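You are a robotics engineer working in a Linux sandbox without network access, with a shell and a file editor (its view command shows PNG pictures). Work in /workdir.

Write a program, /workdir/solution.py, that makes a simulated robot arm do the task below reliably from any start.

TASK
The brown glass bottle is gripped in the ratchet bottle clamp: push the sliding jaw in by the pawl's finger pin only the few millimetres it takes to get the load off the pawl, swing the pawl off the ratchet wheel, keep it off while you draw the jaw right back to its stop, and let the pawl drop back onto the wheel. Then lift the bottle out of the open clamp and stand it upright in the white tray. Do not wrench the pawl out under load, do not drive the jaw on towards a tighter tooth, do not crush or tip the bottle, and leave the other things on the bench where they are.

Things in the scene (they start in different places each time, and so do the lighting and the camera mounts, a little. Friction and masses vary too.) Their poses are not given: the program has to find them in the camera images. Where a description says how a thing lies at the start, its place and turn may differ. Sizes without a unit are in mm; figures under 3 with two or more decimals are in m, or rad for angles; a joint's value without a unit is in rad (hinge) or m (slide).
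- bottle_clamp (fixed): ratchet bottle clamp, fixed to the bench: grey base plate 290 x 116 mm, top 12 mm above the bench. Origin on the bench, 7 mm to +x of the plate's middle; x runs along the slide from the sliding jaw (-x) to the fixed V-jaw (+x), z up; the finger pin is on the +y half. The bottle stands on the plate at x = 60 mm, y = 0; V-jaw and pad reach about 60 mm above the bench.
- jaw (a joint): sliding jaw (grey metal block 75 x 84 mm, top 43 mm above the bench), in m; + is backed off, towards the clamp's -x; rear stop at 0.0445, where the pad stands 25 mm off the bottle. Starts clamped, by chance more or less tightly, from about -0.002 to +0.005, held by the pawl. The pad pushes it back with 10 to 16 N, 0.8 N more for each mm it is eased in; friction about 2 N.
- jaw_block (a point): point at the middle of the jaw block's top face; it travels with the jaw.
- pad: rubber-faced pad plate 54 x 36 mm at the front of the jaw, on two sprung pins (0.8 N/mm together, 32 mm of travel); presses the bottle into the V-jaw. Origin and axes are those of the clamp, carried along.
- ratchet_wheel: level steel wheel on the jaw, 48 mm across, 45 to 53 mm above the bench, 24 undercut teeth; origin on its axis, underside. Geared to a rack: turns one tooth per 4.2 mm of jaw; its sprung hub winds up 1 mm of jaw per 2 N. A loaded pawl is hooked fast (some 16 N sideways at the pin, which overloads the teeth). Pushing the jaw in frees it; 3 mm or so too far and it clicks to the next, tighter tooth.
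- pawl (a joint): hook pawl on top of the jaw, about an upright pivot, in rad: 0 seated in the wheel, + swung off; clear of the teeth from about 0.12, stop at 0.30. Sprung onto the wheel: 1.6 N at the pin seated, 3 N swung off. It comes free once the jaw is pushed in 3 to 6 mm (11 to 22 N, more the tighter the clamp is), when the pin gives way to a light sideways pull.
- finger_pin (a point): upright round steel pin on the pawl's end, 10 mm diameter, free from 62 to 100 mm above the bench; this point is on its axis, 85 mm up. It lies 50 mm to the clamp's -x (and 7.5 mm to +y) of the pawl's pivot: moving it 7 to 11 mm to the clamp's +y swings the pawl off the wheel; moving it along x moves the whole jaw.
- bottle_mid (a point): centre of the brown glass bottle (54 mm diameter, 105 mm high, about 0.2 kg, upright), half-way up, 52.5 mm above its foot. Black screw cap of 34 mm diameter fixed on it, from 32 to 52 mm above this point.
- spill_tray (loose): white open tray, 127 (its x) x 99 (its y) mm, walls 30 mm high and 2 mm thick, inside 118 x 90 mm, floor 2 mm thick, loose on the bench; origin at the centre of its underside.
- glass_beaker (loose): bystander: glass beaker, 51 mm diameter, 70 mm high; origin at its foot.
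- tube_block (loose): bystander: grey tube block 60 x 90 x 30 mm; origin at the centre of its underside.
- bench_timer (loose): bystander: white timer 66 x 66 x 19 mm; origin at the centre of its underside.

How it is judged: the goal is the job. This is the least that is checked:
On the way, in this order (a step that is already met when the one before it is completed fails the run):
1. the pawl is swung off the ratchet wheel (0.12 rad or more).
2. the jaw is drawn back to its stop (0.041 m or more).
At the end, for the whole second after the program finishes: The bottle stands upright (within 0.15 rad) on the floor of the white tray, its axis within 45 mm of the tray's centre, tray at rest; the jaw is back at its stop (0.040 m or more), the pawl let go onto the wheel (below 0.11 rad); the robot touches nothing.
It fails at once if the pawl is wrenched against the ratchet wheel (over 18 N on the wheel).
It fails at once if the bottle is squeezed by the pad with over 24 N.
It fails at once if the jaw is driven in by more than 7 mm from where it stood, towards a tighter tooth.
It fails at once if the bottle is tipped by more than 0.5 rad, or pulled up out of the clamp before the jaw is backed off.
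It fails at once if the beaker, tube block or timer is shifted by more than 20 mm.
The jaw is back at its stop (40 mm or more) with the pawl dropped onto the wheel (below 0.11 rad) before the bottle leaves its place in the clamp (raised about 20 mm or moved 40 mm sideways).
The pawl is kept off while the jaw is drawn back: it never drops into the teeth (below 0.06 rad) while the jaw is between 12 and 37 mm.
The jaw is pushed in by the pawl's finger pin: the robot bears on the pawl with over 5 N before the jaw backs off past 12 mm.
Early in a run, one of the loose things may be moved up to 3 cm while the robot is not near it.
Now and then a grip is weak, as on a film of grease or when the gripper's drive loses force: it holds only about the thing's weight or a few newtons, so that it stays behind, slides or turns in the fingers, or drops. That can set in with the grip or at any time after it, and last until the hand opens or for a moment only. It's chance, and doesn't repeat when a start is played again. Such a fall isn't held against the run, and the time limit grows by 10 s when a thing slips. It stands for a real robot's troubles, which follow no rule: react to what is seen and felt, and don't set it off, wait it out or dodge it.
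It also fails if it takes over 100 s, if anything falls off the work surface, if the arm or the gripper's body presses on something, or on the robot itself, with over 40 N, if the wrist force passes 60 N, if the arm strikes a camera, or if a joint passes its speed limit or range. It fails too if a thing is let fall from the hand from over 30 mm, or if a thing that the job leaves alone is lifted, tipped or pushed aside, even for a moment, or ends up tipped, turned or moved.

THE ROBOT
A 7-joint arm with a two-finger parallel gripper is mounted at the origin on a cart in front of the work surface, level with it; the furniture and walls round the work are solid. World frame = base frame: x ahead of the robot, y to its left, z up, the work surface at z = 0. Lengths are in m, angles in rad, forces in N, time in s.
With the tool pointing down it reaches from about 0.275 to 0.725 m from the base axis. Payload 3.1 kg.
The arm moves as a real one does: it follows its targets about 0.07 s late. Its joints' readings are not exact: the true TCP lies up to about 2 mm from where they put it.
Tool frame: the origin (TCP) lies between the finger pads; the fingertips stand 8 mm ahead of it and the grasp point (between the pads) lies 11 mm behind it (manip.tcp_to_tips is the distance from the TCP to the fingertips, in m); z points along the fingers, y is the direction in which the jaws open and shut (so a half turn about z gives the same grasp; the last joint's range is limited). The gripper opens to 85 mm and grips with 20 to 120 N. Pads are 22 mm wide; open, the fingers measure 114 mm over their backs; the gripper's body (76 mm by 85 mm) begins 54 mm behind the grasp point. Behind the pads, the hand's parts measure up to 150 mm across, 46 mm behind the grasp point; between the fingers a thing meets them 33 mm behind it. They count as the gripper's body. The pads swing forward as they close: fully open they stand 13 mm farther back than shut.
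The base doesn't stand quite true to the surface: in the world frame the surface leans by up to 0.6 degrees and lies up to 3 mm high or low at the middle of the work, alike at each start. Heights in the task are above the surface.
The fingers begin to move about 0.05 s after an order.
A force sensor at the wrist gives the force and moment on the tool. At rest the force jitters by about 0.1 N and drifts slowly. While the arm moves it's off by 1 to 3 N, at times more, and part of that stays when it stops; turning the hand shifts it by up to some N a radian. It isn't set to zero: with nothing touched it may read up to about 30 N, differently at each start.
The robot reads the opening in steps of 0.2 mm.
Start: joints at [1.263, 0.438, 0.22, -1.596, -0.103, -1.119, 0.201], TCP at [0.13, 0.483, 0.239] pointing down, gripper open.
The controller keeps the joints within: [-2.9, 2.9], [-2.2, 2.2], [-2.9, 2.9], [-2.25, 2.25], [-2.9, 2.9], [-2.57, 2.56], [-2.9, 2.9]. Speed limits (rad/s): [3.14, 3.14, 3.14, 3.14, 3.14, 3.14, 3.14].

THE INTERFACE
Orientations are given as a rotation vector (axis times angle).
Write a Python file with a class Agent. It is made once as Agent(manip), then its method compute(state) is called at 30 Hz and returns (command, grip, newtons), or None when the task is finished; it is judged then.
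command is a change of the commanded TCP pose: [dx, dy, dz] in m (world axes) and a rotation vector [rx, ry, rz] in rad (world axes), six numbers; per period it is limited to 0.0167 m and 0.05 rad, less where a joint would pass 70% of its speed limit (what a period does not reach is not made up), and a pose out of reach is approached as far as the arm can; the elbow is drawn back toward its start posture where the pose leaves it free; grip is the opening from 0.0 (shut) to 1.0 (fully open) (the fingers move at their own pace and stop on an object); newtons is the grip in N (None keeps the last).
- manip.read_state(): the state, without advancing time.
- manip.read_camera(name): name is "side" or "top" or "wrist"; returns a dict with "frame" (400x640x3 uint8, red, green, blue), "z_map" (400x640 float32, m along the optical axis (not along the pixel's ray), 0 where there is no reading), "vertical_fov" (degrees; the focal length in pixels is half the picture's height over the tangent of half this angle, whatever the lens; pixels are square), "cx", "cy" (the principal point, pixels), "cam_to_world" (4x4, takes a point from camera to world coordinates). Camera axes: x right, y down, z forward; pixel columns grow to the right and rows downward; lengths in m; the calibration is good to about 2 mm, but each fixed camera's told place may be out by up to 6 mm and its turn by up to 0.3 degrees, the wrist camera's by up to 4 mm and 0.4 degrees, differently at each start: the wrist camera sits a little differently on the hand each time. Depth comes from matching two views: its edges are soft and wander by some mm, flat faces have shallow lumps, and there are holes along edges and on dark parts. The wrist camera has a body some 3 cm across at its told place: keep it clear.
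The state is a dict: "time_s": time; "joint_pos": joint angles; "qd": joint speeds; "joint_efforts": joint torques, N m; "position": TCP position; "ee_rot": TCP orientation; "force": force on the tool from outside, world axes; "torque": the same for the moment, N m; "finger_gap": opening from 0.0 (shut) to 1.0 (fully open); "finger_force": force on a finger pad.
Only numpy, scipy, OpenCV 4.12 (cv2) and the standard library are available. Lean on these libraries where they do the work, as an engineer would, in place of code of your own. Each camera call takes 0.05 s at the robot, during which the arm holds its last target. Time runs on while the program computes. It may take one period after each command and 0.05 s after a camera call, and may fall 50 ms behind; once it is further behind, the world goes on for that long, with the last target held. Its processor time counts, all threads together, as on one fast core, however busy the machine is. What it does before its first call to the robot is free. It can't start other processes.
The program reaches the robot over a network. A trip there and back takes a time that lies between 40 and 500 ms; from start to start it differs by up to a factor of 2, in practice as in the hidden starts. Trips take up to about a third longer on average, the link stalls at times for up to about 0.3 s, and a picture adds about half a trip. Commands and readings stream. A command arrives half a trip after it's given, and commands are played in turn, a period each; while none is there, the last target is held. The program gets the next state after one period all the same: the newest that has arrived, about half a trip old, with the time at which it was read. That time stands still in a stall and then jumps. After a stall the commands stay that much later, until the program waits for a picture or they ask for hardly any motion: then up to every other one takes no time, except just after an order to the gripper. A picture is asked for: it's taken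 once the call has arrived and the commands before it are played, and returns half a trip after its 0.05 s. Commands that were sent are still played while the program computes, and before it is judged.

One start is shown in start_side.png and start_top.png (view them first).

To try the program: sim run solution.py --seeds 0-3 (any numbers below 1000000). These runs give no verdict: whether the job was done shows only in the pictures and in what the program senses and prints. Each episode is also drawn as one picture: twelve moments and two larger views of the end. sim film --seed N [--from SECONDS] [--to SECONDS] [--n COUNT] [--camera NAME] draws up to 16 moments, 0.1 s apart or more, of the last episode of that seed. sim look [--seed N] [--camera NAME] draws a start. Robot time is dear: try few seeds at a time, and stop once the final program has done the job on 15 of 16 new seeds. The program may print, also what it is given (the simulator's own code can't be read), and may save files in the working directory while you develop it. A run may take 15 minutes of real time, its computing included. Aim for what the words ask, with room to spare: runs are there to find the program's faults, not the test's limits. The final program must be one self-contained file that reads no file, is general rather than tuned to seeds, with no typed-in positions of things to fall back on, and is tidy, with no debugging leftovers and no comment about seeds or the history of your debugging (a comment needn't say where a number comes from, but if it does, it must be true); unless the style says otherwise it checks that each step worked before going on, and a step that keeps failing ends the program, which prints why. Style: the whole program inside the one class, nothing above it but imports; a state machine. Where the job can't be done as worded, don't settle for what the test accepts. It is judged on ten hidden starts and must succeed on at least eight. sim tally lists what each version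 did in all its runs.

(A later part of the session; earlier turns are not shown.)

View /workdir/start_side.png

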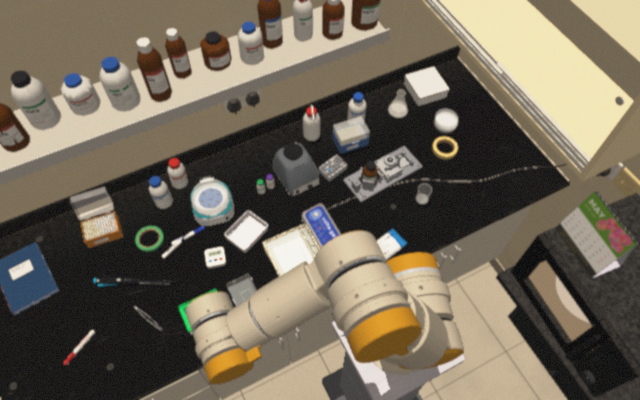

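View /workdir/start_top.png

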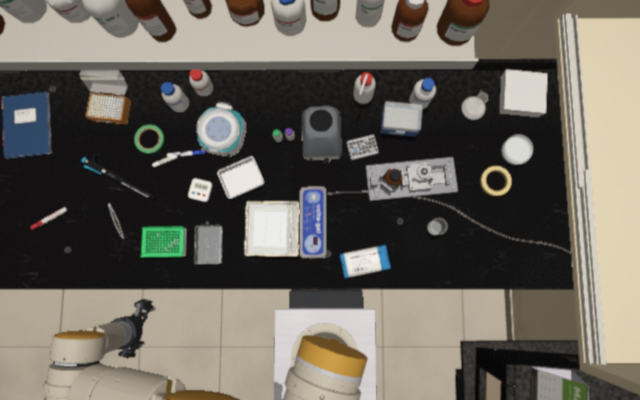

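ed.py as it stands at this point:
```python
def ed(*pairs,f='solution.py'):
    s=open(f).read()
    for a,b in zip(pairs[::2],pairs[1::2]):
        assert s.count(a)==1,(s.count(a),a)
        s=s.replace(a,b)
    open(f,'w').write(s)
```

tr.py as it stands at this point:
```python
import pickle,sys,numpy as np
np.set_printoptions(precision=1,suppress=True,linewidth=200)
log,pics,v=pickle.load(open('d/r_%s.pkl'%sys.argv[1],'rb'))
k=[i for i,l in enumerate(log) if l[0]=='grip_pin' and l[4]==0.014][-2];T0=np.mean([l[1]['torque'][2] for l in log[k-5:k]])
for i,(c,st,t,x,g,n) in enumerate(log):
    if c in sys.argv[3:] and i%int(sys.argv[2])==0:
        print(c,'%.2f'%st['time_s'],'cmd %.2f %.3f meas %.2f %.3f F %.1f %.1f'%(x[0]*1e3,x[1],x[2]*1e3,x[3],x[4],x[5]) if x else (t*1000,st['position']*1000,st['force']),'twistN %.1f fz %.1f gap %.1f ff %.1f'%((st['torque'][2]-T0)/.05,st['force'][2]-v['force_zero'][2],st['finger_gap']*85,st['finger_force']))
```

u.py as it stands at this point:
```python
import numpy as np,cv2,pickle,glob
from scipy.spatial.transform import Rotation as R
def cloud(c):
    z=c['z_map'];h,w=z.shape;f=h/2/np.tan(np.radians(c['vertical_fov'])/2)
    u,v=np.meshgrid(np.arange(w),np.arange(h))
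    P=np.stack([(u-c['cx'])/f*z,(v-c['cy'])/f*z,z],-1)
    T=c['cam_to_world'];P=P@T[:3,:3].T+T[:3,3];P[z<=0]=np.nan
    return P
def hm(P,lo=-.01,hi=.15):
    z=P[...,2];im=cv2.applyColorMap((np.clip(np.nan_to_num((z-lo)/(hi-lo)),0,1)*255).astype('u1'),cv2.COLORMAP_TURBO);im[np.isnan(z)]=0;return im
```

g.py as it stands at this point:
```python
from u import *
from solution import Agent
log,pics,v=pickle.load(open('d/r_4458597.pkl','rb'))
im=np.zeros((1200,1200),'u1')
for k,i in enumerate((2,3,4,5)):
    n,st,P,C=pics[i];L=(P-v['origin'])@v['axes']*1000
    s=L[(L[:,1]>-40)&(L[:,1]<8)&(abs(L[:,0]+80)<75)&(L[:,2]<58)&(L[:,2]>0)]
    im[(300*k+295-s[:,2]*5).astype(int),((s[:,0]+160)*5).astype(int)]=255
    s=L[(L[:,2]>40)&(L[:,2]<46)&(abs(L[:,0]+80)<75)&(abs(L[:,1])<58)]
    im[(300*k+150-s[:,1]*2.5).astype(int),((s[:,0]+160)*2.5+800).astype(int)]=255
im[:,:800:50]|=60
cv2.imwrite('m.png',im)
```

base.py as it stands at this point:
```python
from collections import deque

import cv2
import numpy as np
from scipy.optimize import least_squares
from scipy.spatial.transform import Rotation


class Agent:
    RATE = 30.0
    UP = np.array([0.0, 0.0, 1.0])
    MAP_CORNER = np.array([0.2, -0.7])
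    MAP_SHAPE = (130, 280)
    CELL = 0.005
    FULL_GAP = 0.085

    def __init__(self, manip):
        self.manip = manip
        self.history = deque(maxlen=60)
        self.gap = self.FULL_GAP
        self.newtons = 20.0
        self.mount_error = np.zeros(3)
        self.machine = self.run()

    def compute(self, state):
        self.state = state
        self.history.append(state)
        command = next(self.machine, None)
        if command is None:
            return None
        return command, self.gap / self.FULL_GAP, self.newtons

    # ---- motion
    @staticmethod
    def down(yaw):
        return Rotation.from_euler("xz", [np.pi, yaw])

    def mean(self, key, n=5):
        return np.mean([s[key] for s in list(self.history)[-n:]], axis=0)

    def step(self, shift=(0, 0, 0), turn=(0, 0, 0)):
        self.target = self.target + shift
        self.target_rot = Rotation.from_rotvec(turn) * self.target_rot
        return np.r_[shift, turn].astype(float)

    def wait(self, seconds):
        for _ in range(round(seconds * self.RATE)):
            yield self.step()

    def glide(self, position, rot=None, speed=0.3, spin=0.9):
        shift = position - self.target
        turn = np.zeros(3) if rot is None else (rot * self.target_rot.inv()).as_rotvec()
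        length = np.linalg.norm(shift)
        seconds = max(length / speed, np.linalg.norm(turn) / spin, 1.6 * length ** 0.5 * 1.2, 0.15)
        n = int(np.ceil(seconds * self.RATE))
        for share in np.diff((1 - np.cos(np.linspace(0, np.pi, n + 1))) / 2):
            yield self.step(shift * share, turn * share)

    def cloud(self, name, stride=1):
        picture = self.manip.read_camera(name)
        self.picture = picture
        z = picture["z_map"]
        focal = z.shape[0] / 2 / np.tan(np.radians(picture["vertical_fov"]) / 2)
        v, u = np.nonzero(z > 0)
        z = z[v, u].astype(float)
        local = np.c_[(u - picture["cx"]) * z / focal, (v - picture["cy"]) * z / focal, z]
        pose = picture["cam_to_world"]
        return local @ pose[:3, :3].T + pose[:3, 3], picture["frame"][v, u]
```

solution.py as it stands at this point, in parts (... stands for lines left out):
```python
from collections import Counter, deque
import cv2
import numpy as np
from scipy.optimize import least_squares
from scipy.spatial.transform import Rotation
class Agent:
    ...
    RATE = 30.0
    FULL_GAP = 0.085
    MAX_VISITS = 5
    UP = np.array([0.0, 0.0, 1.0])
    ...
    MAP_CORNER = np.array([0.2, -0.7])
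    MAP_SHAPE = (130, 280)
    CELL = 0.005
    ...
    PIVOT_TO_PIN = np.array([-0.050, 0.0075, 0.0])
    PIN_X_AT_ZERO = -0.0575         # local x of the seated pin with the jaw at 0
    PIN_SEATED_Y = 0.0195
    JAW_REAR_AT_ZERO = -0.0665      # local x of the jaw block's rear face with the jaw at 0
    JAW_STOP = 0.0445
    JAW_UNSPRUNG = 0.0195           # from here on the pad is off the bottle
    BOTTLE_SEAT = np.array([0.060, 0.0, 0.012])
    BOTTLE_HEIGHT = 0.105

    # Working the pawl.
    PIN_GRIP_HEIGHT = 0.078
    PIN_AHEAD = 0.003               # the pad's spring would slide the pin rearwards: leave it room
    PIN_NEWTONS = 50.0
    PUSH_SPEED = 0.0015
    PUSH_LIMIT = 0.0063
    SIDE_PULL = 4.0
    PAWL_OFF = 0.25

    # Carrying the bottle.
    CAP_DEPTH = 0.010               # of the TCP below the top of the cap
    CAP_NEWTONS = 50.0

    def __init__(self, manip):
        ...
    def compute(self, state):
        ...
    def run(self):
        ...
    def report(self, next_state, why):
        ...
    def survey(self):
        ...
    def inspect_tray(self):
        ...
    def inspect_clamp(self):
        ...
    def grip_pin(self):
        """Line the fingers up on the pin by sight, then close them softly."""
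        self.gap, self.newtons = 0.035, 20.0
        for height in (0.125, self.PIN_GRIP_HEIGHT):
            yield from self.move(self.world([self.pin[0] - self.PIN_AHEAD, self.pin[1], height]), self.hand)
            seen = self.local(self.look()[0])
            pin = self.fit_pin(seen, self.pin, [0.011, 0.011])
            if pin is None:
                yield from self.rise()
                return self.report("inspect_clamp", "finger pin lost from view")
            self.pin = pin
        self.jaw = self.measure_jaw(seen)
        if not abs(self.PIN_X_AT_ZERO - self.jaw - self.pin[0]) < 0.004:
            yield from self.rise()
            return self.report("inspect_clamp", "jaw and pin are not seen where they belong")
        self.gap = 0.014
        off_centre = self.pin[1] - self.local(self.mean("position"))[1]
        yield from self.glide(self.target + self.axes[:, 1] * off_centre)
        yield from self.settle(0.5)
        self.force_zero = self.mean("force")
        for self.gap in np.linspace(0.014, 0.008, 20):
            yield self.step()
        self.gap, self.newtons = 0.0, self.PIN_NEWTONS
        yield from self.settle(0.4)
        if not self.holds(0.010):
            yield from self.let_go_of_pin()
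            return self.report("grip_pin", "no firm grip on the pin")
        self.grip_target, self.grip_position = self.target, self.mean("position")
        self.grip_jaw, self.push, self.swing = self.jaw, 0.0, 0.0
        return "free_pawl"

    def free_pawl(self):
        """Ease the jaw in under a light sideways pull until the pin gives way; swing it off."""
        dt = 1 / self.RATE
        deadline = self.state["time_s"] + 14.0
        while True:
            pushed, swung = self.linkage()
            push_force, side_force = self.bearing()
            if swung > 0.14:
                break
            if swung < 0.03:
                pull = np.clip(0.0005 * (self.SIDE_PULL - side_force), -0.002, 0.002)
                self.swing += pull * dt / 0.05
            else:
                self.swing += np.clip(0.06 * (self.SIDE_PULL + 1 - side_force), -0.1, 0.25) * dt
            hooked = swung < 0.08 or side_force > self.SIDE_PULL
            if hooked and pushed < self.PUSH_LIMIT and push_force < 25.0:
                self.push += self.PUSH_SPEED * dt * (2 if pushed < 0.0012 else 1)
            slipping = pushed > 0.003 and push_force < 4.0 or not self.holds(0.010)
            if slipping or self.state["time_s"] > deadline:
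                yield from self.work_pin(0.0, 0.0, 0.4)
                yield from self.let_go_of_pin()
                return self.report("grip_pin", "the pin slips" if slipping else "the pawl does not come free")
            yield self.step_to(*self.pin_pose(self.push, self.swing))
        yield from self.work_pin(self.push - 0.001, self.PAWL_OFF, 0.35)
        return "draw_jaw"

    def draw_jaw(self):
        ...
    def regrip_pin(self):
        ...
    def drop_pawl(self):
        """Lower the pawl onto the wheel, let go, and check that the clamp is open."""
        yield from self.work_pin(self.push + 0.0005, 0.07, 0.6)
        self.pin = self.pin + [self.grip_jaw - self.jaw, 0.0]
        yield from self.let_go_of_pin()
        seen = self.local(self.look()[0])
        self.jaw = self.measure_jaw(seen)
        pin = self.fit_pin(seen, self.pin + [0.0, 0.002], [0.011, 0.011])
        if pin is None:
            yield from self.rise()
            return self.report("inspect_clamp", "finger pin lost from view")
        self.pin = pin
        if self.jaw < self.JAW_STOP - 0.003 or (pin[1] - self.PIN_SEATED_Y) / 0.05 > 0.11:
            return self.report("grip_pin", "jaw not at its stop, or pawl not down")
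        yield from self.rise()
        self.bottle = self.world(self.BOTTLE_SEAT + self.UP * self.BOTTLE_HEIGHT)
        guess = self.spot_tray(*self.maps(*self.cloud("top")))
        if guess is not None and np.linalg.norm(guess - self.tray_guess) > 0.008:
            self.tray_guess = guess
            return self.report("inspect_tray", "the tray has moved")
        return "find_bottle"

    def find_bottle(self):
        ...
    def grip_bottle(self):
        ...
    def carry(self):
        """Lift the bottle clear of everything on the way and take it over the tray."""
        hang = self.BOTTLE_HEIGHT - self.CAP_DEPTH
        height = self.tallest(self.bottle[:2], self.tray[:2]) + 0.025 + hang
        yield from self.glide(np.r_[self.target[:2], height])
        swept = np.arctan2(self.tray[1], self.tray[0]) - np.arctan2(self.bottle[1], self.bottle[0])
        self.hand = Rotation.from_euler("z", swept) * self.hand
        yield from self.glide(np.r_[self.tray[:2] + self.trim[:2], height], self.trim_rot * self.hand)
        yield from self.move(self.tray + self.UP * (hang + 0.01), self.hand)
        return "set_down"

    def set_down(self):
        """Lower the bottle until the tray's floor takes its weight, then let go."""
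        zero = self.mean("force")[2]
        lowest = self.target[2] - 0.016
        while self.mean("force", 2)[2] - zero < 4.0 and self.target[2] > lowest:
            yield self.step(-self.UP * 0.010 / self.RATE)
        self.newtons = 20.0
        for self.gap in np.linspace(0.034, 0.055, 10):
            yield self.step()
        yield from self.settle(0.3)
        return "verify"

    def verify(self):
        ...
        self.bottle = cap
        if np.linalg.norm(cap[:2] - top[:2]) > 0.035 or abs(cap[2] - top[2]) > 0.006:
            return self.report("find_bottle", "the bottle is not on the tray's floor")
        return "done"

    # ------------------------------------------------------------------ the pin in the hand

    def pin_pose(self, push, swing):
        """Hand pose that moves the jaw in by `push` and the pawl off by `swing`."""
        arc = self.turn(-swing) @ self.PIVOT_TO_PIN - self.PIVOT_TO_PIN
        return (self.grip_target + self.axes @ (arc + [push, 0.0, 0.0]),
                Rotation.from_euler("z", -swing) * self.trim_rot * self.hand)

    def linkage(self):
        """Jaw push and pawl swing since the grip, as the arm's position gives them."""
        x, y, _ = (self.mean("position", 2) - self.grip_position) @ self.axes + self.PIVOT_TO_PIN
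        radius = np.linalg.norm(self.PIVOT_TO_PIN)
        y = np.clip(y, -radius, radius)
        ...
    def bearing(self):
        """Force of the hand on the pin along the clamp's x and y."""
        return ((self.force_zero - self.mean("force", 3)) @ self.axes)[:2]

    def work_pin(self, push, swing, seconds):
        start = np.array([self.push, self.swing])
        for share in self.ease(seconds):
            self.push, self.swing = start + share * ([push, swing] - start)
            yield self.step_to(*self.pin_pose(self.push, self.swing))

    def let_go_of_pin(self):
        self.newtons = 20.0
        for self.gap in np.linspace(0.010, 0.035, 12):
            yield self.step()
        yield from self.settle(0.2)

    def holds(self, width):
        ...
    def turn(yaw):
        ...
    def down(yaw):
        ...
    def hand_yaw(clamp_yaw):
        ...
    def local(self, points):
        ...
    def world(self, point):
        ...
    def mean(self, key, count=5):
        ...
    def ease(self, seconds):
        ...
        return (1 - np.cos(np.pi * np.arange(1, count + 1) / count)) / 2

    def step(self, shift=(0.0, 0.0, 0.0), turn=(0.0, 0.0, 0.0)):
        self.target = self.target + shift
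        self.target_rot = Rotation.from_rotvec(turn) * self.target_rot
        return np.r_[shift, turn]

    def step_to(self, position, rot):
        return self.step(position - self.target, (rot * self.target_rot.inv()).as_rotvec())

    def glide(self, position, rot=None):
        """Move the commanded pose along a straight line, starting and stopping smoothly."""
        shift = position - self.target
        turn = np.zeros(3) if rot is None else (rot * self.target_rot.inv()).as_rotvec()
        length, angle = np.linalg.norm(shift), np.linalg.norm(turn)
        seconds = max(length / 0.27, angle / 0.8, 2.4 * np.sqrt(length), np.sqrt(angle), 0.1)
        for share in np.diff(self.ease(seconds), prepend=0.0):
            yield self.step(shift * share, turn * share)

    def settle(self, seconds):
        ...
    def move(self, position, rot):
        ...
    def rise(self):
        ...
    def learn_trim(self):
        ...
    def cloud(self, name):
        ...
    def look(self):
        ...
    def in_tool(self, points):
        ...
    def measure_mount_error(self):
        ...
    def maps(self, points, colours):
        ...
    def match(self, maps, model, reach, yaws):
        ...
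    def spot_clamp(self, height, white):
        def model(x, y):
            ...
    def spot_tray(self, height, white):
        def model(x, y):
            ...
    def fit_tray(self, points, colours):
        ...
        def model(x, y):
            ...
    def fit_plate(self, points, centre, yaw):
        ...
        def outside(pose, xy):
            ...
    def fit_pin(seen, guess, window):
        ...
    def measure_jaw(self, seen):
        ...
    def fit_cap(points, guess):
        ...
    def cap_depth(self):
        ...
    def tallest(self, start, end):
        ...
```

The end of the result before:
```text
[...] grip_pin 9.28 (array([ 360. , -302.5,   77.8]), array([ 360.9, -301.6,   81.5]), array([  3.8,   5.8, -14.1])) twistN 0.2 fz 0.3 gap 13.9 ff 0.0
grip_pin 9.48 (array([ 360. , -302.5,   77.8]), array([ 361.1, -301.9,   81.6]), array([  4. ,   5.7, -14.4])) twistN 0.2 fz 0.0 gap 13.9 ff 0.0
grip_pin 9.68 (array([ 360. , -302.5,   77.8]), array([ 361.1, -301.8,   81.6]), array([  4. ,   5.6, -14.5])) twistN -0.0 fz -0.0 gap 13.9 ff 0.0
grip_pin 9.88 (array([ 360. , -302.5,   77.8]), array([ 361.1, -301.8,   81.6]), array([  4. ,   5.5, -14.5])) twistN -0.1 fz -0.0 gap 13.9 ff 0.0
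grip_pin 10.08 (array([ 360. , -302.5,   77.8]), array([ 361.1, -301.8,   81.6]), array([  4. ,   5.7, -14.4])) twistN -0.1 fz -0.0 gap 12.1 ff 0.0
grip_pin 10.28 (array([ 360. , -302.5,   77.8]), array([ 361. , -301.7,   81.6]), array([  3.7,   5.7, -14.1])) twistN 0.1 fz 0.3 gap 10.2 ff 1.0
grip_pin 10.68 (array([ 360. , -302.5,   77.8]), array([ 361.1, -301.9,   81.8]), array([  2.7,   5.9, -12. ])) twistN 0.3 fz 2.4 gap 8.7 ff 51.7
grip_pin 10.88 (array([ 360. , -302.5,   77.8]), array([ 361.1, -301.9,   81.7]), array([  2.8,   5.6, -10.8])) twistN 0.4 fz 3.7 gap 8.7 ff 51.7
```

```bash
cd /workdir; python3 - <<'E'
from ed import ed
s=open('solution.py').read()
a=s.index("            if swung < 0.03:\n");b=s.index("            slipping =")
ed(s[a:b],'''            spare = np.interp(pushed, [0.005, self.PUSH_LIMIT], [self.SIDE_PULL, 2 * self.SIDE_PULL]) - side_force
            self.swing += min(0.012 * (spare + max(spare, 0.0) ** 2), 0.03 + 2 * max(swung, 0.0)) * dt
            hooked = swung < 0.04 or side_force > 1.5
            if hooked and pushed < self.PUSH_LIMIT and push_force < 24.0:
                self.push += self.PUSH_SPEED * dt * (2 if pushed < 0.0012 else 1)
''',
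'SIDE_PULL = 4.0','SIDE_PULL = 3.2',
'''        """Force of the hand on the pin along the clamp's x and y."""
        return ((self.force_zero - self.mean("force", 3)) @ self.axes)[:2]
''','''        """The hand's push along the slide, and its sideways pull on the pin, twist included."""
        force = (self.force_zero - self.mean("force", 3)) @ self.axes
        twist = self.twist_zero - self.mean("torque", 3)[2]
        return np.array([force[0], force[1] + twist / self.PIVOT_TO_PIN[0]])
''',
'''        self.force_zero = self.mean("force")
''','''        self.force_zero, self.twist_zero = self.mean("force"), self.mean("torque")[2]
''',
'''    def pin_pose(self, push, swing):
        """Hand pose that moves the jaw in by `push` and the pawl off by `swing`."""
        arc = self.turn(-swing) @ self.PIVOT_TO_PIN - self.PIVOT_TO_PIN
        return (self.grip_target + self.axes @ (arc + [push, 0.0, 0.0]),
                Rotation.from_euler("z", -swing) * self.trim_rot * self.hand)
''','''    def pin_step(self):
        """Order the jaw in by `push` and the pawl off by `swing`, giving way to vertical force."""
        vertical = np.clip(self.state["force"][2] - self.force_zero[2], -15.0, 15.0)
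        self.grip_target = self.grip_target + self.UP * 0.0001 * vertical / self.RATE
        arc = self.turn(-self.swing) @ self.PIVOT_TO_PIN - self.PIVOT_TO_PIN
        position = self.grip_target + self.axes @ (arc + [self.push, 0.0, 0.0])
        rot = Rotation.from_euler("z", -self.swing) * self.trim_rot * self.hand
        return self.step(position - self.target, (rot * self.target_rot.inv()).as_rotvec())
''',
'''                return self.report("grip_pin", "the pin slips" if slipping else "the pawl does not come free")
            yield self.step_to(*self.pin_pose(self.push, self.swing))''','''                return self.report("grip_pin", "the pin slips" if slipping else "the pawl does not come free")
            yield self.pin_step()''',
'''            yield self.step_to(*self.pin_pose(self.push, self.swing))''','''            yield self.pin_step()''',
'''    def step_to(self, position, rot):
        return self.step(position - self.target, (rot * self.target_rot.inv()).as_rotvec())

''','',
'''        yield from self.work_pin(self.push + 0.0005, 0.07, 0.6)
''','''        self.gap, self.newtons = 0.013, 20.0
        yield from self.wait(0.2)
        yield from self.work_pin(self.push + 0.0015, 0.05, 0.7)
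''',
'''        for self.gap in np.linspace(0.010, 0.035, 12):''','''        for self.gap in np.linspace(0.013, 0.035, 12):''',
'''    def glide(self''','''    def wait(self, seconds):
        for _ in range(round(seconds * self.RATE)):
            yield self.step()

    def glide(self''',
'''self.UP * (hang + 0.01), self.hand)''','''self.UP * (hang + 0.007), self.hand)''',
'''lowest = self.target[2] - 0.016''','''lowest = self.target[2] - 0.013''',
'''-self.UP * 0.010 / self.RATE''','''-self.UP * 0.006 / self.RATE''')
E
cat solution.py dbg.py > dev.py; sim run dev.py --seeds 1-4 > o.txt; grep -v match o.txt
```

```text
seed 1: ran (43.87 s, 1.16 s of it while the program computed)
  peaks (forces smoothed over 0.04 s; joint_speed as a share of its limit): {'wrist_N': 17.22, 'joint_speed': 0.25}
  printed:
    tag 1257610
    [0.0] survey
    [0.0] inspect_tray
        fit_tray [0.6025 0.2175 0.0036] 
    [3.1] inspect_clamp
        fit_pin [-0.0575  0.0184] 
    [6.0] grip_pin
        fit_pin [-0.0578  0.0185] 
        fit_pin [-0.058  0.019] 
        measure_jaw 0.0008920864902787623 
    [10.8] free_pawl
    [17.9] draw_jaw
        measure_jaw 0.020244452836677237 hand 0.0205 swing 0.230 F [-1.6  3.7]
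        measure_jaw 0.027298427511938117 hand 0.0273 swing 0.230 F [-1.4  3.4]
        measure_jaw 0.034416407938949484 hand 0.0342 swing 0.231 F [-1.8  3.8]
        measure_jaw 0.0416471479754045 hand 0.0415 swing 0.233 F [-1.6  3.9]
        measure_jaw 0.04390983235018445 hand 0.0440 swing 0.232 F [-2.   3.5]
        measure_jaw 0.04423811970488119 hand 0.0444 swing 0.218 F [-9.2  6.2]
    [22.9] drop_pawl
        measure_jaw 0.044224905697558006 
        fit_pin [-0.1004  0.0233] 
    25.7 s: the tray has moved -> inspect_tray
    [25.7] inspect_tray
        fit_tray [0.6025 0.2175 0.0042] 
    [28.8] find_bottle
        fit_cap [ 0.4741 -0.2337  0.1208] 
    [31.4] grip_bottle
        cap_depth 0.009854983263821428 
    [34.6] carry
        tallest 0.065 
    [38.3] set_down
    [40.8] verify
        fit_cap [0.6031 0.2184 0.1079] 
    42.2 s: done
    max|q| [1.26 0.89 0.58 1.66 0.38 1.27 1.18]
seed 2: ran (47.07 s, 1.13 s of it while the program computed)
  peaks (forces smoothed over 0.04 s; joint_speed as a share of its limit): {'wrist_N': 15.39, 'joint_speed': 0.25}
  printed:
    tag 333747
    [0.0] survey
    [0.0] inspect_tray
        fit_tray [0.5775 0.2575 0.0025] 
    [3.1] inspect_clamp
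        fit_pin [-0.0578  0.0176] 
    [6.3] grip_pin
        fit_pin [-0.0575  0.0177] 
        fit_pin [-0.0575  0.0176] 
        measure_jaw 0.0004514221311083255 
    [11.2] free_pawl
    [19.5] draw_jaw
        measure_jaw 0.020143190265202685 hand 0.0200 swing 0.224 F [-0.9  2.6]
        measure_jaw 0.026081700073240233 hand 0.0261 swing 0.218 F [-1.3  2.7]
        measure_jaw 0.03324421384658316 hand 0.0331 swing 0.220 F [-1.6  2.8]
        measure_jaw 0.03996938662991825 hand 0.0400 swing 0.221 F [-1.5  2.8]
        measure_jaw 0.04253209283083753 hand 0.0426 swing 0.221 F [-1.7  2.9]
        measure_jaw 0.043761686371321384 hand 0.0439 swing 0.212 F [-6.7  4.5]
    [24.8] drop_pawl
        measure_jaw 0.04362903467497849 
        fit_pin [-0.0998  0.0223] 
    27.7 s: the tray has moved -> inspect_tray
    [27.7] inspect_tray
        fit_tray [0.5775 0.2575 0.0031] 
    [31.0] find_bottle
        fit_cap [ 0.5083 -0.2705  0.1214] 
    [34.1] grip_bottle
        cap_depth 0.010071742681266017 
    [37.5] carry
        tallest 0.06934422999620438 
    [41.6] set_down
    [44.0] verify
        fit_cap [0.574  0.2572 0.1073] 
    45.5 s: done
    max|q| [1.26 0.88 0.66 1.76 0.38 1.27 1.67]
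seed 3: ran (43.85 s, 0.99 s of it while the program computed)
  peaks (forces smoothed over 0.04 s; joint_speed as a share of its limit): {'wrist_N': 15.53, 'joint_speed': 0.25}
  printed:
    tag 4033698
    [0.0] survey
    [0.0] inspect_tray
        fit_tray [0.6125 0.1675 0.0039] 
    [3.3] inspect_clamp
        fit_pin [-0.0608  0.0183] 
    [6.1] grip_pin
        fit_pin [-0.0609  0.0183] 
        fit_pin [-0.061   0.0191] 
        measure_jaw 0.0036983267626656408 
    [11.0] free_pawl
    [17.1] draw_jaw
        measure_jaw 0.02008778016968389 hand 0.0200 swing 0.231 F [-0.9  2.8]
        measure_jaw 0.026169817989490182 hand 0.0259 swing 0.229 F [-1.9  3.1]
        measure_jaw 0.032854024867617085 hand 0.0328 swing 0.230 F [-1.5  3.1]
        measure_jaw 0.039970658293417186 hand 0.0397 swing 0.231 F [-1.9  2.5]
        measure_jaw 0.04229530741762694 hand 0.0422 swing 0.230 F [-1.8  2.9]
        measure_jaw 0.04470061723666631 hand 0.0444 swing 0.227 F [-3.7  3.5]
        measure_jaw 0.04417701562429646 hand 0.0445 swing 0.209 F [-10.2   5.4]
    [23.1] drop_pawl
        measure_jaw 0.04444341112954675 
        fit_pin [-0.1006  0.0235] 
    25.9 s: the tray has moved -> inspect_tray
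    [25.9] inspect_tray
        fit_tray [0.6125 0.1675 0.0044] 
    [28.9] find_bottle
        fit_cap [ 0.5377 -0.2603  0.1214] 
    [31.3] grip_bottle
        cap_depth 0.010108085048738523 
    [34.6] carry
        tallest 0.065 
    [38.2] set_down
    [40.8] verify
        fit_cap [0.6118 0.1647 0.1082] 
    42.3 s: done
    max|q| [1.26 0.98 0.59 1.65 0.4  1.37 1.4 ]
seed 4: ran (41.84 s, 0.97 s of it while the program computed)
  peaks (forces smoothed over 0.04 s; joint_speed as a share of its limit): {'wrist_N': 16.88, 'joint_speed': 0.23}
  printed:
    tag 10071315
    [0.0] survey
    [0.0] inspect_tray
        fit_tray [0.6175 0.1475 0.0028] 
    [3.2] inspect_clamp
        fit_pin [-0.061   0.0186] 
    [6.2] grip_pin
        fit_pin [-0.0606  0.0185] 
        fit_pin [-0.0609  0.019 ] 
        measure_jaw 0.00397387917119868 
    [10.9] free_pawl
    [17.1] draw_jaw
        measure_jaw 0.019513401200848296 hand 0.0196 swing 0.236 F [-0.9  2.7]
        measure_jaw 0.02668755869095578 hand 0.0271 swing 0.235 F [-0.7  2.8]
        measure_jaw 0.03263420208231961 hand 0.0330 swing 0.237 F [-1.2  3. ]
        measure_jaw 0.039510194247550104 hand 0.0399 swing 0.239 F [-1.4  3.1]
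        measure_jaw 0.04215880574055615 hand 0.0425 swing 0.241 F [-2.   3.2]
        measure_jaw 0.04410830653432647 hand 0.0447 swing 0.233 F [-6.8  4.5]
    [21.8] drop_pawl
        measure_jaw 0.04416708203549208 
        fit_pin [-0.1005  0.0233] 
    24.6 s: the tray has moved -> inspect_tray
    [24.6] inspect_tray
        fit_tray [0.6175 0.1475 0.0035] 
    [27.1] find_bottle
        fit_cap [ 0.5312 -0.1619  0.1202] 
    [29.8] grip_bottle
        cap_depth 0.009909445573498571 
    [32.9] carry
        tallest 0.065 
    [36.2] set_down
    [38.9] verify
        fit_cap [0.6154 0.1458 0.1078] 
    40.3 s: done
    max|q| [1.26 0.87 0.64 1.65 0.35 1.27 1.84]
seed 1 drawn, picture: /workdir/pics/film_24_1.png
seed 2 drawn, picture: /workdir/pics/film_24_2.png
seed 3 drawn, picture: /workdir/pics/film_24_3.png
seed 4 drawn, picture: /workdir/pics/film_24_4.png
4 run
```

```bash
cd /workdir; python3 tr.py 333747 6 free_pawl; python3 tr.py 333747 3 drop_pawl | head -14; cat > g.py <<'E'
from u import *
ims=[]
for t in ('333747','1257610','4458597'):
    log,pics,v=pickle.load(open('d/r_%s.pkl'%t,'rb'))
    row=[]
    for nm,k in(('grip_pin',0),('drop_pawl',0)):
        n,st,P,C=[p for p in pics if p[0]==nm][-1];L=(P-v['origin'])@v['axes']*1000
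        m=(L[:,2]>40)&(L[:,2]<58)&(abs(L[:,0]+55)<60)&(abs(L[:,1])<45);im=np.zeros((400,520,3),'u1')
        for l,c in zip(L[m],C[m]): cv2.circle(im,(int((l[0]+118)*4),int(200-l[1]*4)),1,(c[::-1].astype(int)*1.3+[0,0,60*(l[2]>49)]).tolist(),-1)
        row.append(im)
    ims.append(np.hstack(row))
cv2.imwrite('m.png',np.vstack(ims))
E
python3 g.py; sim film --seed 1 --from 23.5 --to 26.5 --n 4 --camera wrist
```

View /workdir/m.png

```text
free_pawl 11.31 cmd 0.30 0.003 meas -0.00 0.000 F -0.1 -4.6 twistN 0.6 fz 4.9 gap 8.7 ff 51.7
free_pawl 11.51 cmd 0.90 0.009 meas 0.03 0.001 F 0.8 -3.9 twistN 1.0 fz 3.8 gap 8.7 ff 51.6
free_pawl 11.71 cmd 1.50 0.015 meas 0.12 0.001 F 3.4 -2.8 twistN 1.4 fz 1.8 gap 8.7 ff 51.3
free_pawl 11.91 cmd 2.10 0.022 meas 0.43 0.003 F 4.5 -1.2 twistN 1.9 fz 0.8 gap 8.7 ff 51.1
free_pawl 12.11 cmd 2.70 0.030 meas 0.83 0.004 F 5.5 0.5 twistN 2.8 fz -0.6 gap 8.7 ff 51.0
free_pawl 12.31 cmd 3.25 0.037 meas 1.23 0.006 F 6.4 2.1 twistN 3.6 fz -1.4 gap 8.7 ff 50.8
free_pawl 12.51 cmd 3.55 0.039 meas 1.64 0.009 F 7.4 3.5 twistN 4.0 fz -2.2 gap 8.7 ff 50.7
free_pawl 12.71 cmd 3.85 0.037 meas 1.82 0.009 F 7.8 3.8 twistN 4.2 fz -2.0 gap 8.7 ff 50.7
free_pawl 12.91 cmd 4.15 0.036 meas 1.95 0.009 F 8.0 3.1 twistN 3.4 fz -2.0 gap 8.7 ff 50.7
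free_pawl 13.11 cmd 4.45 0.037 meas 2.08 0.009 F 8.4 3.3 twistN 4.0 fz -1.8 gap 8.7 ff 50.7
free_pawl 13.31 cmd 4.75 0.036 meas 2.23 0.009 F 8.7 3.2 twistN 3.9 fz -1.8 gap 8.7 ff 50.7
free_pawl 13.51 cmd 5.05 0.036 meas 2.38 0.009 F 9.1 3.2 twistN 3.9 fz -1.7 gap 8.7 ff 50.7
free_pawl 13.71 cmd 5.35 0.037 meas 2.53 0.009 F 9.4 3.1 twistN 3.5 fz -1.7 gap 8.7 ff 50.7
free_pawl 13.91 cmd 5.65 0.037 meas 2.68 0.009 F 9.7 3.4 twistN 3.8 fz -1.8 gap 8.7 ff 50.7
free_pawl 14.11 cmd 5.95 0.036 meas 2.83 0.010 F 10.0 3.6 twistN 3.9 fz -1.8 gap 8.7 ff 50.7
free_pawl 14.31 cmd 6.25 0.036 meas 2.97 0.009 F 10.3 3.0 twistN 3.2 fz -1.8 gap 8.7 ff 50.7
free_pawl 14.51 cmd 6.55 0.036 meas 3.11 0.009 F 10.7 3.3 twistN 3.6 fz -1.8 gap 8.7 ff 50.7
free_pawl 14.71 cmd 6.85 0.035 meas 3.27 0.010 F 10.8 3.3 twistN 3.8 fz -1.6 gap 8.7 ff 50.7
free_pawl 14.91 cmd 7.15 0.035 meas 3.41 0.010 F 11.4 3.2 twistN 3.5 fz -1.5 gap 8.7 ff 50.7
free_pawl 15.11 cmd 7.45 0.036 meas 3.56 0.010 F 11.6 2.9 twistN 3.8 fz -1.6 gap 8.7 ff 50.7
free_pawl 15.31 cmd 7.75 0.036 meas 3.71 0.010 F 12.0 3.2 twistN 3.9 fz -1.4 gap 8.7 ff 50.7
free_pawl 15.51 cmd 8.05 0.036 meas 3.87 0.011 F 12.3 3.0 twistN 3.5 fz -1.3 gap 8.7 ff 50.7
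free_pawl 15.71 cmd 8.35 0.037 meas 4.02 0.012 F 12.6 3.0 twistN 3.6 fz -1.3 gap 8.7 ff 50.7
free_pawl 15.91 cmd 8.65 0.038 meas 4.17 0.014 F 12.9 2.6 twistN 3.4 fz -1.2 gap 8.7 ff 50.7
free_pawl 16.11 cmd 8.95 0.041 meas 4.32 0.016 F 13.3 2.1 twistN 3.1 fz -1.0 gap 8.7 ff 50.8
free_pawl 16.31 cmd 9.25 0.045 meas 4.46 0.020 F 13.6 2.5 twistN 3.5 fz -0.9 gap 8.7 ff 50.8
free_pawl 16.51 cmd 9.55 0.048 meas 4.55 0.025 F 13.6 2.4 twistN 3.2 fz -1.1 gap 8.7 ff 50.8
free_pawl 16.71 cmd 9.85 0.052 meas 4.64 0.029 F 13.8 2.1 twistN 3.1 fz -1.1 gap 8.7 ff 50.8
free_pawl 16.91 cmd 10.15 0.056 meas 4.72 0.034 F 14.1 2.2 twistN 3.2 fz -0.6 gap 8.7 ff 50.8
free_pawl 17.11 cmd 10.45 0.061 meas 4.81 0.039 F 14.0 2.2 twistN 3.3 fz -1.0 gap 8.7 ff 50.8
free_pawl 17.31 cmd 10.75 0.067 meas 4.90 0.044 F 14.1 1.9 twistN 3.1 fz -0.7 gap 8.7 ff 50.8
free_pawl 17.51 cmd 11.05 0.075 meas 4.98 0.050 F 14.2 2.1 twistN 3.5 fz -0.7 gap 8.7 ff 50.8
free_pawl 17.71 cmd 11.35 0.084 meas 5.08 0.057 F 14.3 1.7 twistN 3.4 fz -0.2 gap 8.7 ff 50.9
free_pawl 17.91 cmd 11.65 0.097 meas 5.15 0.063 F 14.1 1.7 twistN 3.6 fz 0.3 gap 8.7 ff 50.9
free_pawl 18.11 cmd 11.95 0.105 meas 5.04 0.077 F 11.1 2.2 twistN 3.4 fz 0.6 gap 8.7 ff 50.9
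free_pawl 18.31 cmd 12.25 0.109 meas 5.02 0.088 F 9.9 2.4 twistN 3.2 fz 0.7 gap 8.7 ff 50.9
free_pawl 18.51 cmd 12.55 0.114 meas 5.02 0.094 F 10.4 2.1 twistN 3.1 fz -0.1 gap 8.7 ff 50.9
free_pawl 18.71 cmd 12.85 0.123 meas 5.09 0.100 F 12.6 1.9 twistN 3.2 fz -0.5 gap 8.7 ff 50.8
free_pawl 18.91 cmd 13.05 0.137 meas 4.74 0.121 F 13.0 0.0 twistN 1.8 fz -0.8 gap 8.7 ff 50.8
free_pawl 19.11 cmd 13.05 0.191 meas 4.51 0.138 F 14.2 -1.0 twistN 2.0 fz 0.3 gap 8.7 ff 50.9
free_pawl 19.31 cmd 12.48 0.225 meas 4.46 0.191 F 14.3 -1.6 twistN 1.1 fz -0.5 gap 8.7 ff 50.9
drop_pawl 25.05 cmd -46.05 0.250 meas -43.41 0.210 F -6.8 4.5 twistN 6.3 fz 8.0 gap 8.7 ff 52.0
drop_pawl 25.15 cmd -46.05 0.250 meas -43.47 0.209 F -5.7 2.9 twistN 1.1 fz 4.0 gap 9.9 ff 8.1
drop_pawl 25.25 cmd -45.97 0.240 meas -44.68 0.211 F -1.3 2.7 twistN 0.2 fz -0.7 gap 12.9 ff 1.0
drop_pawl 25.35 cmd -45.77 0.212 meas -45.31 0.214 F -1.1 2.2 twistN 0.0 fz -0.3 gap 12.9 ff 1.0
drop_pawl 25.45 cmd -45.47 0.172 meas -45.37 0.206 F -1.0 2.2 twistN 0.1 fz -0.5 gap 12.9 ff 1.0
drop_pawl 25.55 cmd -45.13 0.128 meas -45.45 0.199 F -0.4 2.1 twistN 0.0 fz 1.2 gap 12.9 ff 1.0
drop_pawl 25.65 cmd -44.83 0.088 meas -45.49 0.172 F -0.2 2.0 twistN 0.1 fz 2.2 gap 12.9 ff 1.0
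drop_pawl 25.75 cmd -44.62 0.060 meas -45.40 0.138 F 0.1 0.8 twistN 0.2 fz 0.5 gap 12.9 ff 0.0
drop_pawl 25.85 cmd -44.55 0.050 meas -45.19 0.109 F -0.2 0.2 twistN 0.4 fz 0.1 gap 12.9 ff 0.0
drop_pawl 25.95 cmd -44.55 0.050 meas -44.90 0.076 F -0.0 -0.0 twistN 0.1 fz 0.1 gap 12.9 ff 0.8
drop_pawl 26.05 cmd -44.55 0.050 meas -44.81 0.070 F -0.5 -2.5 twistN 0.2 fz 0.5 gap 12.9 ff 1.6
drop_pawl 26.15 cmd -44.55 0.050 meas -44.75 0.051 F -0.2 -1.2 twistN -0.1 fz 0.0 gap 17.3 ff 0.0
drop_pawl 26.25 cmd -44.55 0.050 meas -45.06 0.040 F 0.1 0.1 twistN 0.4 fz 0.1 gap 23.3 ff 0.0
drop_pawl 26.56 cmd -44.55 0.050 meas -45.79 0.049 F 0.2 -0.0 twistN 0.1 fz -0.2 gap 34.9 ff 0.0
picture: /workdir/pics/part_0_1.png
```

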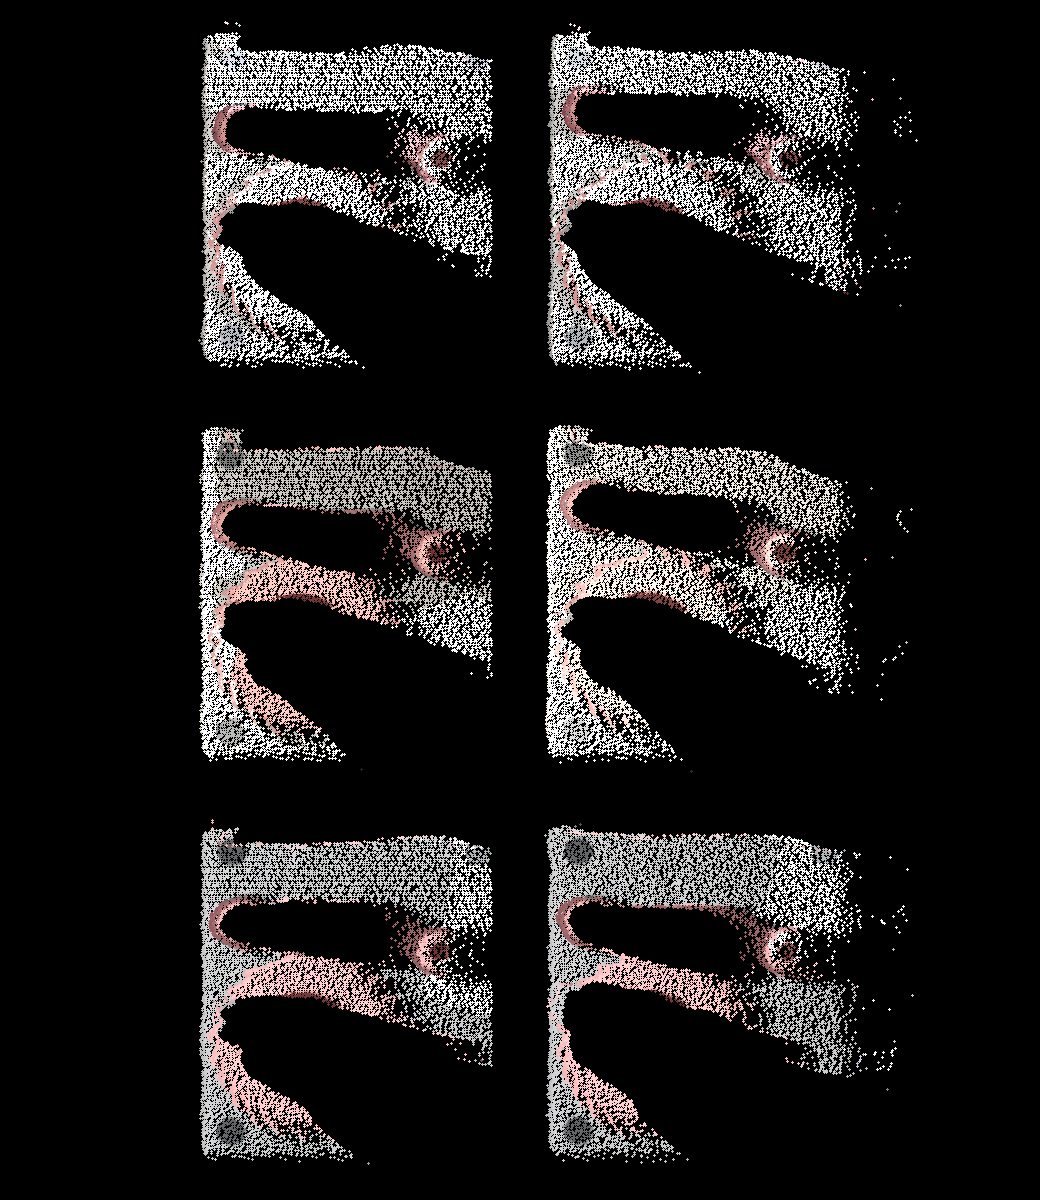

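```bash
cd /workdir; cat > x.py <<'E'
_B=Agent
class Agent(_B):
    def drop_pawl(self):
        yield from self.work_pin(self.push+.001, 0.14, 0.6)
        for k in range(150):
            e=-1.0-self.bearing()[1]
            self.swing+=np.clip(.02*e,-.08,.05)/30
            if k>50: self.push+=.001/30
            yield self.pin_step()
        yield from self.let_go_of_pin()
        seen = self.local(self.look()[0]);self.measure_jaw(seen);self.fit_pin(seen,np.array([-.1,.021]),[.011,.011])
        return 'done'
E
cat solution.py dbg.py x.py > dev2.py; sim run dev2.py --seeds 4 | tail -9;  python3 tr.py 10071315 4 drop_pawl
```

```text
        measure_jaw 0.04287466230930398 hand 0.0432 swing 0.237 F [-1.5  3.1]
        measure_jaw 0.04406941162847179 hand 0.0445 swing 0.232 F [-6.3  4.7]
    [22.1] drop_pawl
        measure_jaw 0.044288867500278786 
        fit_pin [-0.1005  0.0235] 
    28.7 s: done
    max|q| [1.26 0.81 0.25 1.65 0.23 1.23 1.79]
seed 4 drawn, picture: /workdir/pics/film_25_4.png
1 run
drop_pawl 22.39 cmd -42.62 0.237 meas -40.69 0.229 F -6.3 4.3 twistN 4.4 fz 8.9 gap 8.7 ff 52.3
drop_pawl 22.52 cmd -42.32 0.205 meas -40.69 0.225 F -6.3 4.2 twistN 4.3 fz 8.8 gap 8.7 ff 52.3
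drop_pawl 22.66 cmd -41.99 0.168 meas -40.66 0.204 F -5.6 3.8 twistN 3.4 fz 8.6 gap 8.7 ff 52.3
drop_pawl 22.79 cmd -41.77 0.143 meas -40.55 0.169 F -4.9 3.1 twistN 3.1 fz 6.2 gap 8.7 ff 52.0
drop_pawl 22.93 cmd -41.74 0.135 meas -40.46 0.140 F -3.9 3.3 twistN 2.7 fz 3.2 gap 8.7 ff 51.6
drop_pawl 23.06 cmd -41.74 0.124 meas -40.43 0.130 F -5.1 3.2 twistN 2.4 fz 1.0 gap 8.7 ff 51.3
drop_pawl 23.19 cmd -41.74 0.113 meas -40.47 0.120 F -5.6 3.0 twistN 2.5 fz 3.1 gap 8.7 ff 51.5
drop_pawl 23.32 cmd -41.74 0.103 meas -40.45 0.109 F -5.5 2.8 twistN 2.2 fz 3.0 gap 8.7 ff 51.6
drop_pawl 23.45 cmd -41.74 0.095 meas -40.46 0.105 F -5.7 1.6 twistN 1.2 fz 3.7 gap 8.7 ff 51.7
drop_pawl 23.59 cmd -41.74 0.090 meas -40.48 0.101 F -6.3 0.1 twistN 0.6 fz 3.9 gap 8.7 ff 51.8
drop_pawl 23.73 cmd -41.74 0.089 meas -40.48 0.099 F -6.4 -0.9 twistN 0.5 fz 4.1 gap 8.7 ff 51.8
drop_pawl 23.86 cmd -41.74 0.090 meas -40.48 0.099 F -6.5 -1.5 twistN 0.2 fz 3.9 gap 8.7 ff 51.8
drop_pawl 23.98 cmd -41.74 0.092 meas -40.48 0.098 F -6.8 -1.8 twistN 0.3 fz 4.0 gap 8.7 ff 51.8
drop_pawl 24.12 cmd -41.74 0.094 meas -40.49 0.098 F -7.0 -1.8 twistN 0.5 fz 4.0 gap 8.7 ff 51.9
drop_pawl 24.26 cmd -41.74 0.096 meas -40.49 0.098 F -7.1 -2.0 twistN 0.7 fz 4.0 gap 8.7 ff 51.9
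drop_pawl 24.38 cmd -41.74 0.099 meas -40.49 0.097 F -7.3 -2.1 twistN 0.8 fz 4.1 gap 8.7 ff 51.8
drop_pawl 24.52 cmd -41.74 0.101 meas -40.56 0.098 F -9.5 -1.6 twistN 0.5 fz 3.1 gap 8.7 ff 51.8
drop_pawl 24.66 cmd -41.64 0.101 meas -40.57 0.100 F -10.5 -0.3 twistN 0.9 fz 2.7 gap 8.7 ff 51.7
drop_pawl 24.79 cmd -41.50 0.098 meas -40.58 0.101 F -11.1 0.3 twistN 0.9 fz 2.5 gap 8.7 ff 51.7
drop_pawl 24.93 cmd -41.37 0.095 meas -40.58 0.100 F -11.1 -0.2 twistN 0.6 fz 2.5 gap 8.7 ff 51.6
drop_pawl 25.06 cmd -41.24 0.093 meas -40.58 0.099 F -11.2 -0.5 twistN 0.3 fz 2.5 gap 8.7 ff 51.6
drop_pawl 25.19 cmd -41.10 0.093 meas -40.58 0.098 F -11.4 -1.1 twistN -0.1 fz 2.4 gap 8.7 ff 51.6
drop_pawl 25.32 cmd -40.97 0.093 meas -40.58 0.098 F -11.4 -1.4 twistN 0.1 fz 2.3 gap 8.7 ff 51.6
drop_pawl 25.46 cmd -40.84 0.095 meas -40.59 0.098 F -11.4 -1.5 twistN -0.0 fz 2.2 gap 8.7 ff 51.6
drop_pawl 25.59 cmd -40.70 0.095 meas -40.60 0.099 F -11.9 -0.6 twistN 0.2 fz 1.9 gap 8.7 ff 51.6
drop_pawl 25.73 cmd -40.57 0.093 meas -40.56 0.100 F -11.4 -0.2 twistN -0.0 fz 0.8 gap 8.7 ff 51.5
drop_pawl 25.86 cmd -40.44 0.090 meas -40.55 0.099 F -11.0 -0.3 twistN 0.2 fz 0.8 gap 8.7 ff 51.5
drop_pawl 25.99 cmd -40.30 0.089 meas -40.54 0.099 F -10.8 -0.5 twistN -0.0 fz 0.5 gap 8.7 ff 51.4
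drop_pawl 26.12 cmd -40.17 0.088 meas -40.53 0.098 F -10.7 -0.8 twistN 0.1 fz 0.1 gap 8.7 ff 51.3
drop_pawl 26.26 cmd -40.04 0.088 meas -40.51 0.098 F -10.1 -1.0 twistN -0.4 fz -0.2 gap 8.7 ff 51.3
drop_pawl 26.39 cmd -39.90 0.088 meas -40.49 0.098 F -9.4 -1.2 twistN 0.0 fz -0.7 gap 8.7 ff 51.3
drop_pawl 26.52 cmd -39.77 0.089 meas -40.49 0.098 F -9.6 -1.1 twistN -0.2 fz -1.3 gap 8.7 ff 51.2
drop_pawl 26.66 cmd -39.64 0.088 meas -40.47 0.099 F -9.3 -0.9 twistN -0.4 fz -1.8 gap 8.7 ff 51.2
drop_pawl 26.79 cmd -39.50 0.087 meas -40.45 0.099 F -8.6 -0.5 twistN -0.4 fz -2.2 gap 8.7 ff 51.1
drop_pawl 26.93 cmd -39.37 0.086 meas -40.44 0.099 F -8.3 -0.5 twistN -0.4 fz -2.2 gap 8.7 ff 51.1
drop_pawl 27.05 cmd -39.24 0.085 meas -40.43 0.099 F -7.8 -0.8 twistN -0.4 fz -2.4 gap 8.7 ff 51.1
drop_pawl 27.19 cmd -39.10 0.084 meas -40.42 0.099 F -7.7 -0.7 twistN -0.5 fz -2.4 gap 8.7 ff 51.0
drop_pawl 27.32 cmd -38.97 0.083 meas -40.46 0.099 F -7.4 -0.8 twistN -0.4 fz 1.1 gap 8.7 ff 51.5
drop_pawl 27.46 cmd -38.84 0.083 meas -40.45 0.099 F -7.1 -0.8 twistN -0.7 fz 1.0 gap 8.7 ff 51.5
drop_pawl 27.59 cmd -38.70 0.082 meas -40.44 0.099 F -6.8 -0.9 twistN -0.9 fz 0.7 gap 8.7 ff 51.4
drop_pawl 27.73 cmd -38.57 0.082 meas -40.43 0.099 F -6.6 -1.0 twistN -0.4 fz -0.3 gap 8.7 ff 51.4
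drop_pawl 27.86 cmd -38.44 0.082 meas -40.41 0.098 F -6.4 -0.9 twistN -0.4 fz -0.8 gap 8.7 ff 51.3
drop_pawl 27.99 cmd -38.44 0.082 meas -40.40 0.099 F -6.1 -1.1 twistN -0.6 fz -1.3 gap 8.7 ff 51.2
drop_pawl 28.12 cmd -38.44 0.082 meas -42.17 0.108 F -0.2 -0.2 twistN 0.3 fz -0.1 gap 17.3 ff 0.0
drop_pawl 28.26 cmd -38.44 0.082 meas -41.19 0.104 F 0.0 -0.1 twistN -0.1 fz -0.3 gap 25.3 ff 0.0
drop_pawl 28.56 cmd -38.44 0.082 meas -38.47 0.090 F 0.2 0.3 twistN 0.4 fz 0.0 gap 34.9 ff 0.0
drop_pawl 28.69 cmd -38.44 0.082 meas -38.26 0.090 F 0.3 -0.2 twistN 0.1 fz 0.1 gap 34.9 ff 0.0
```

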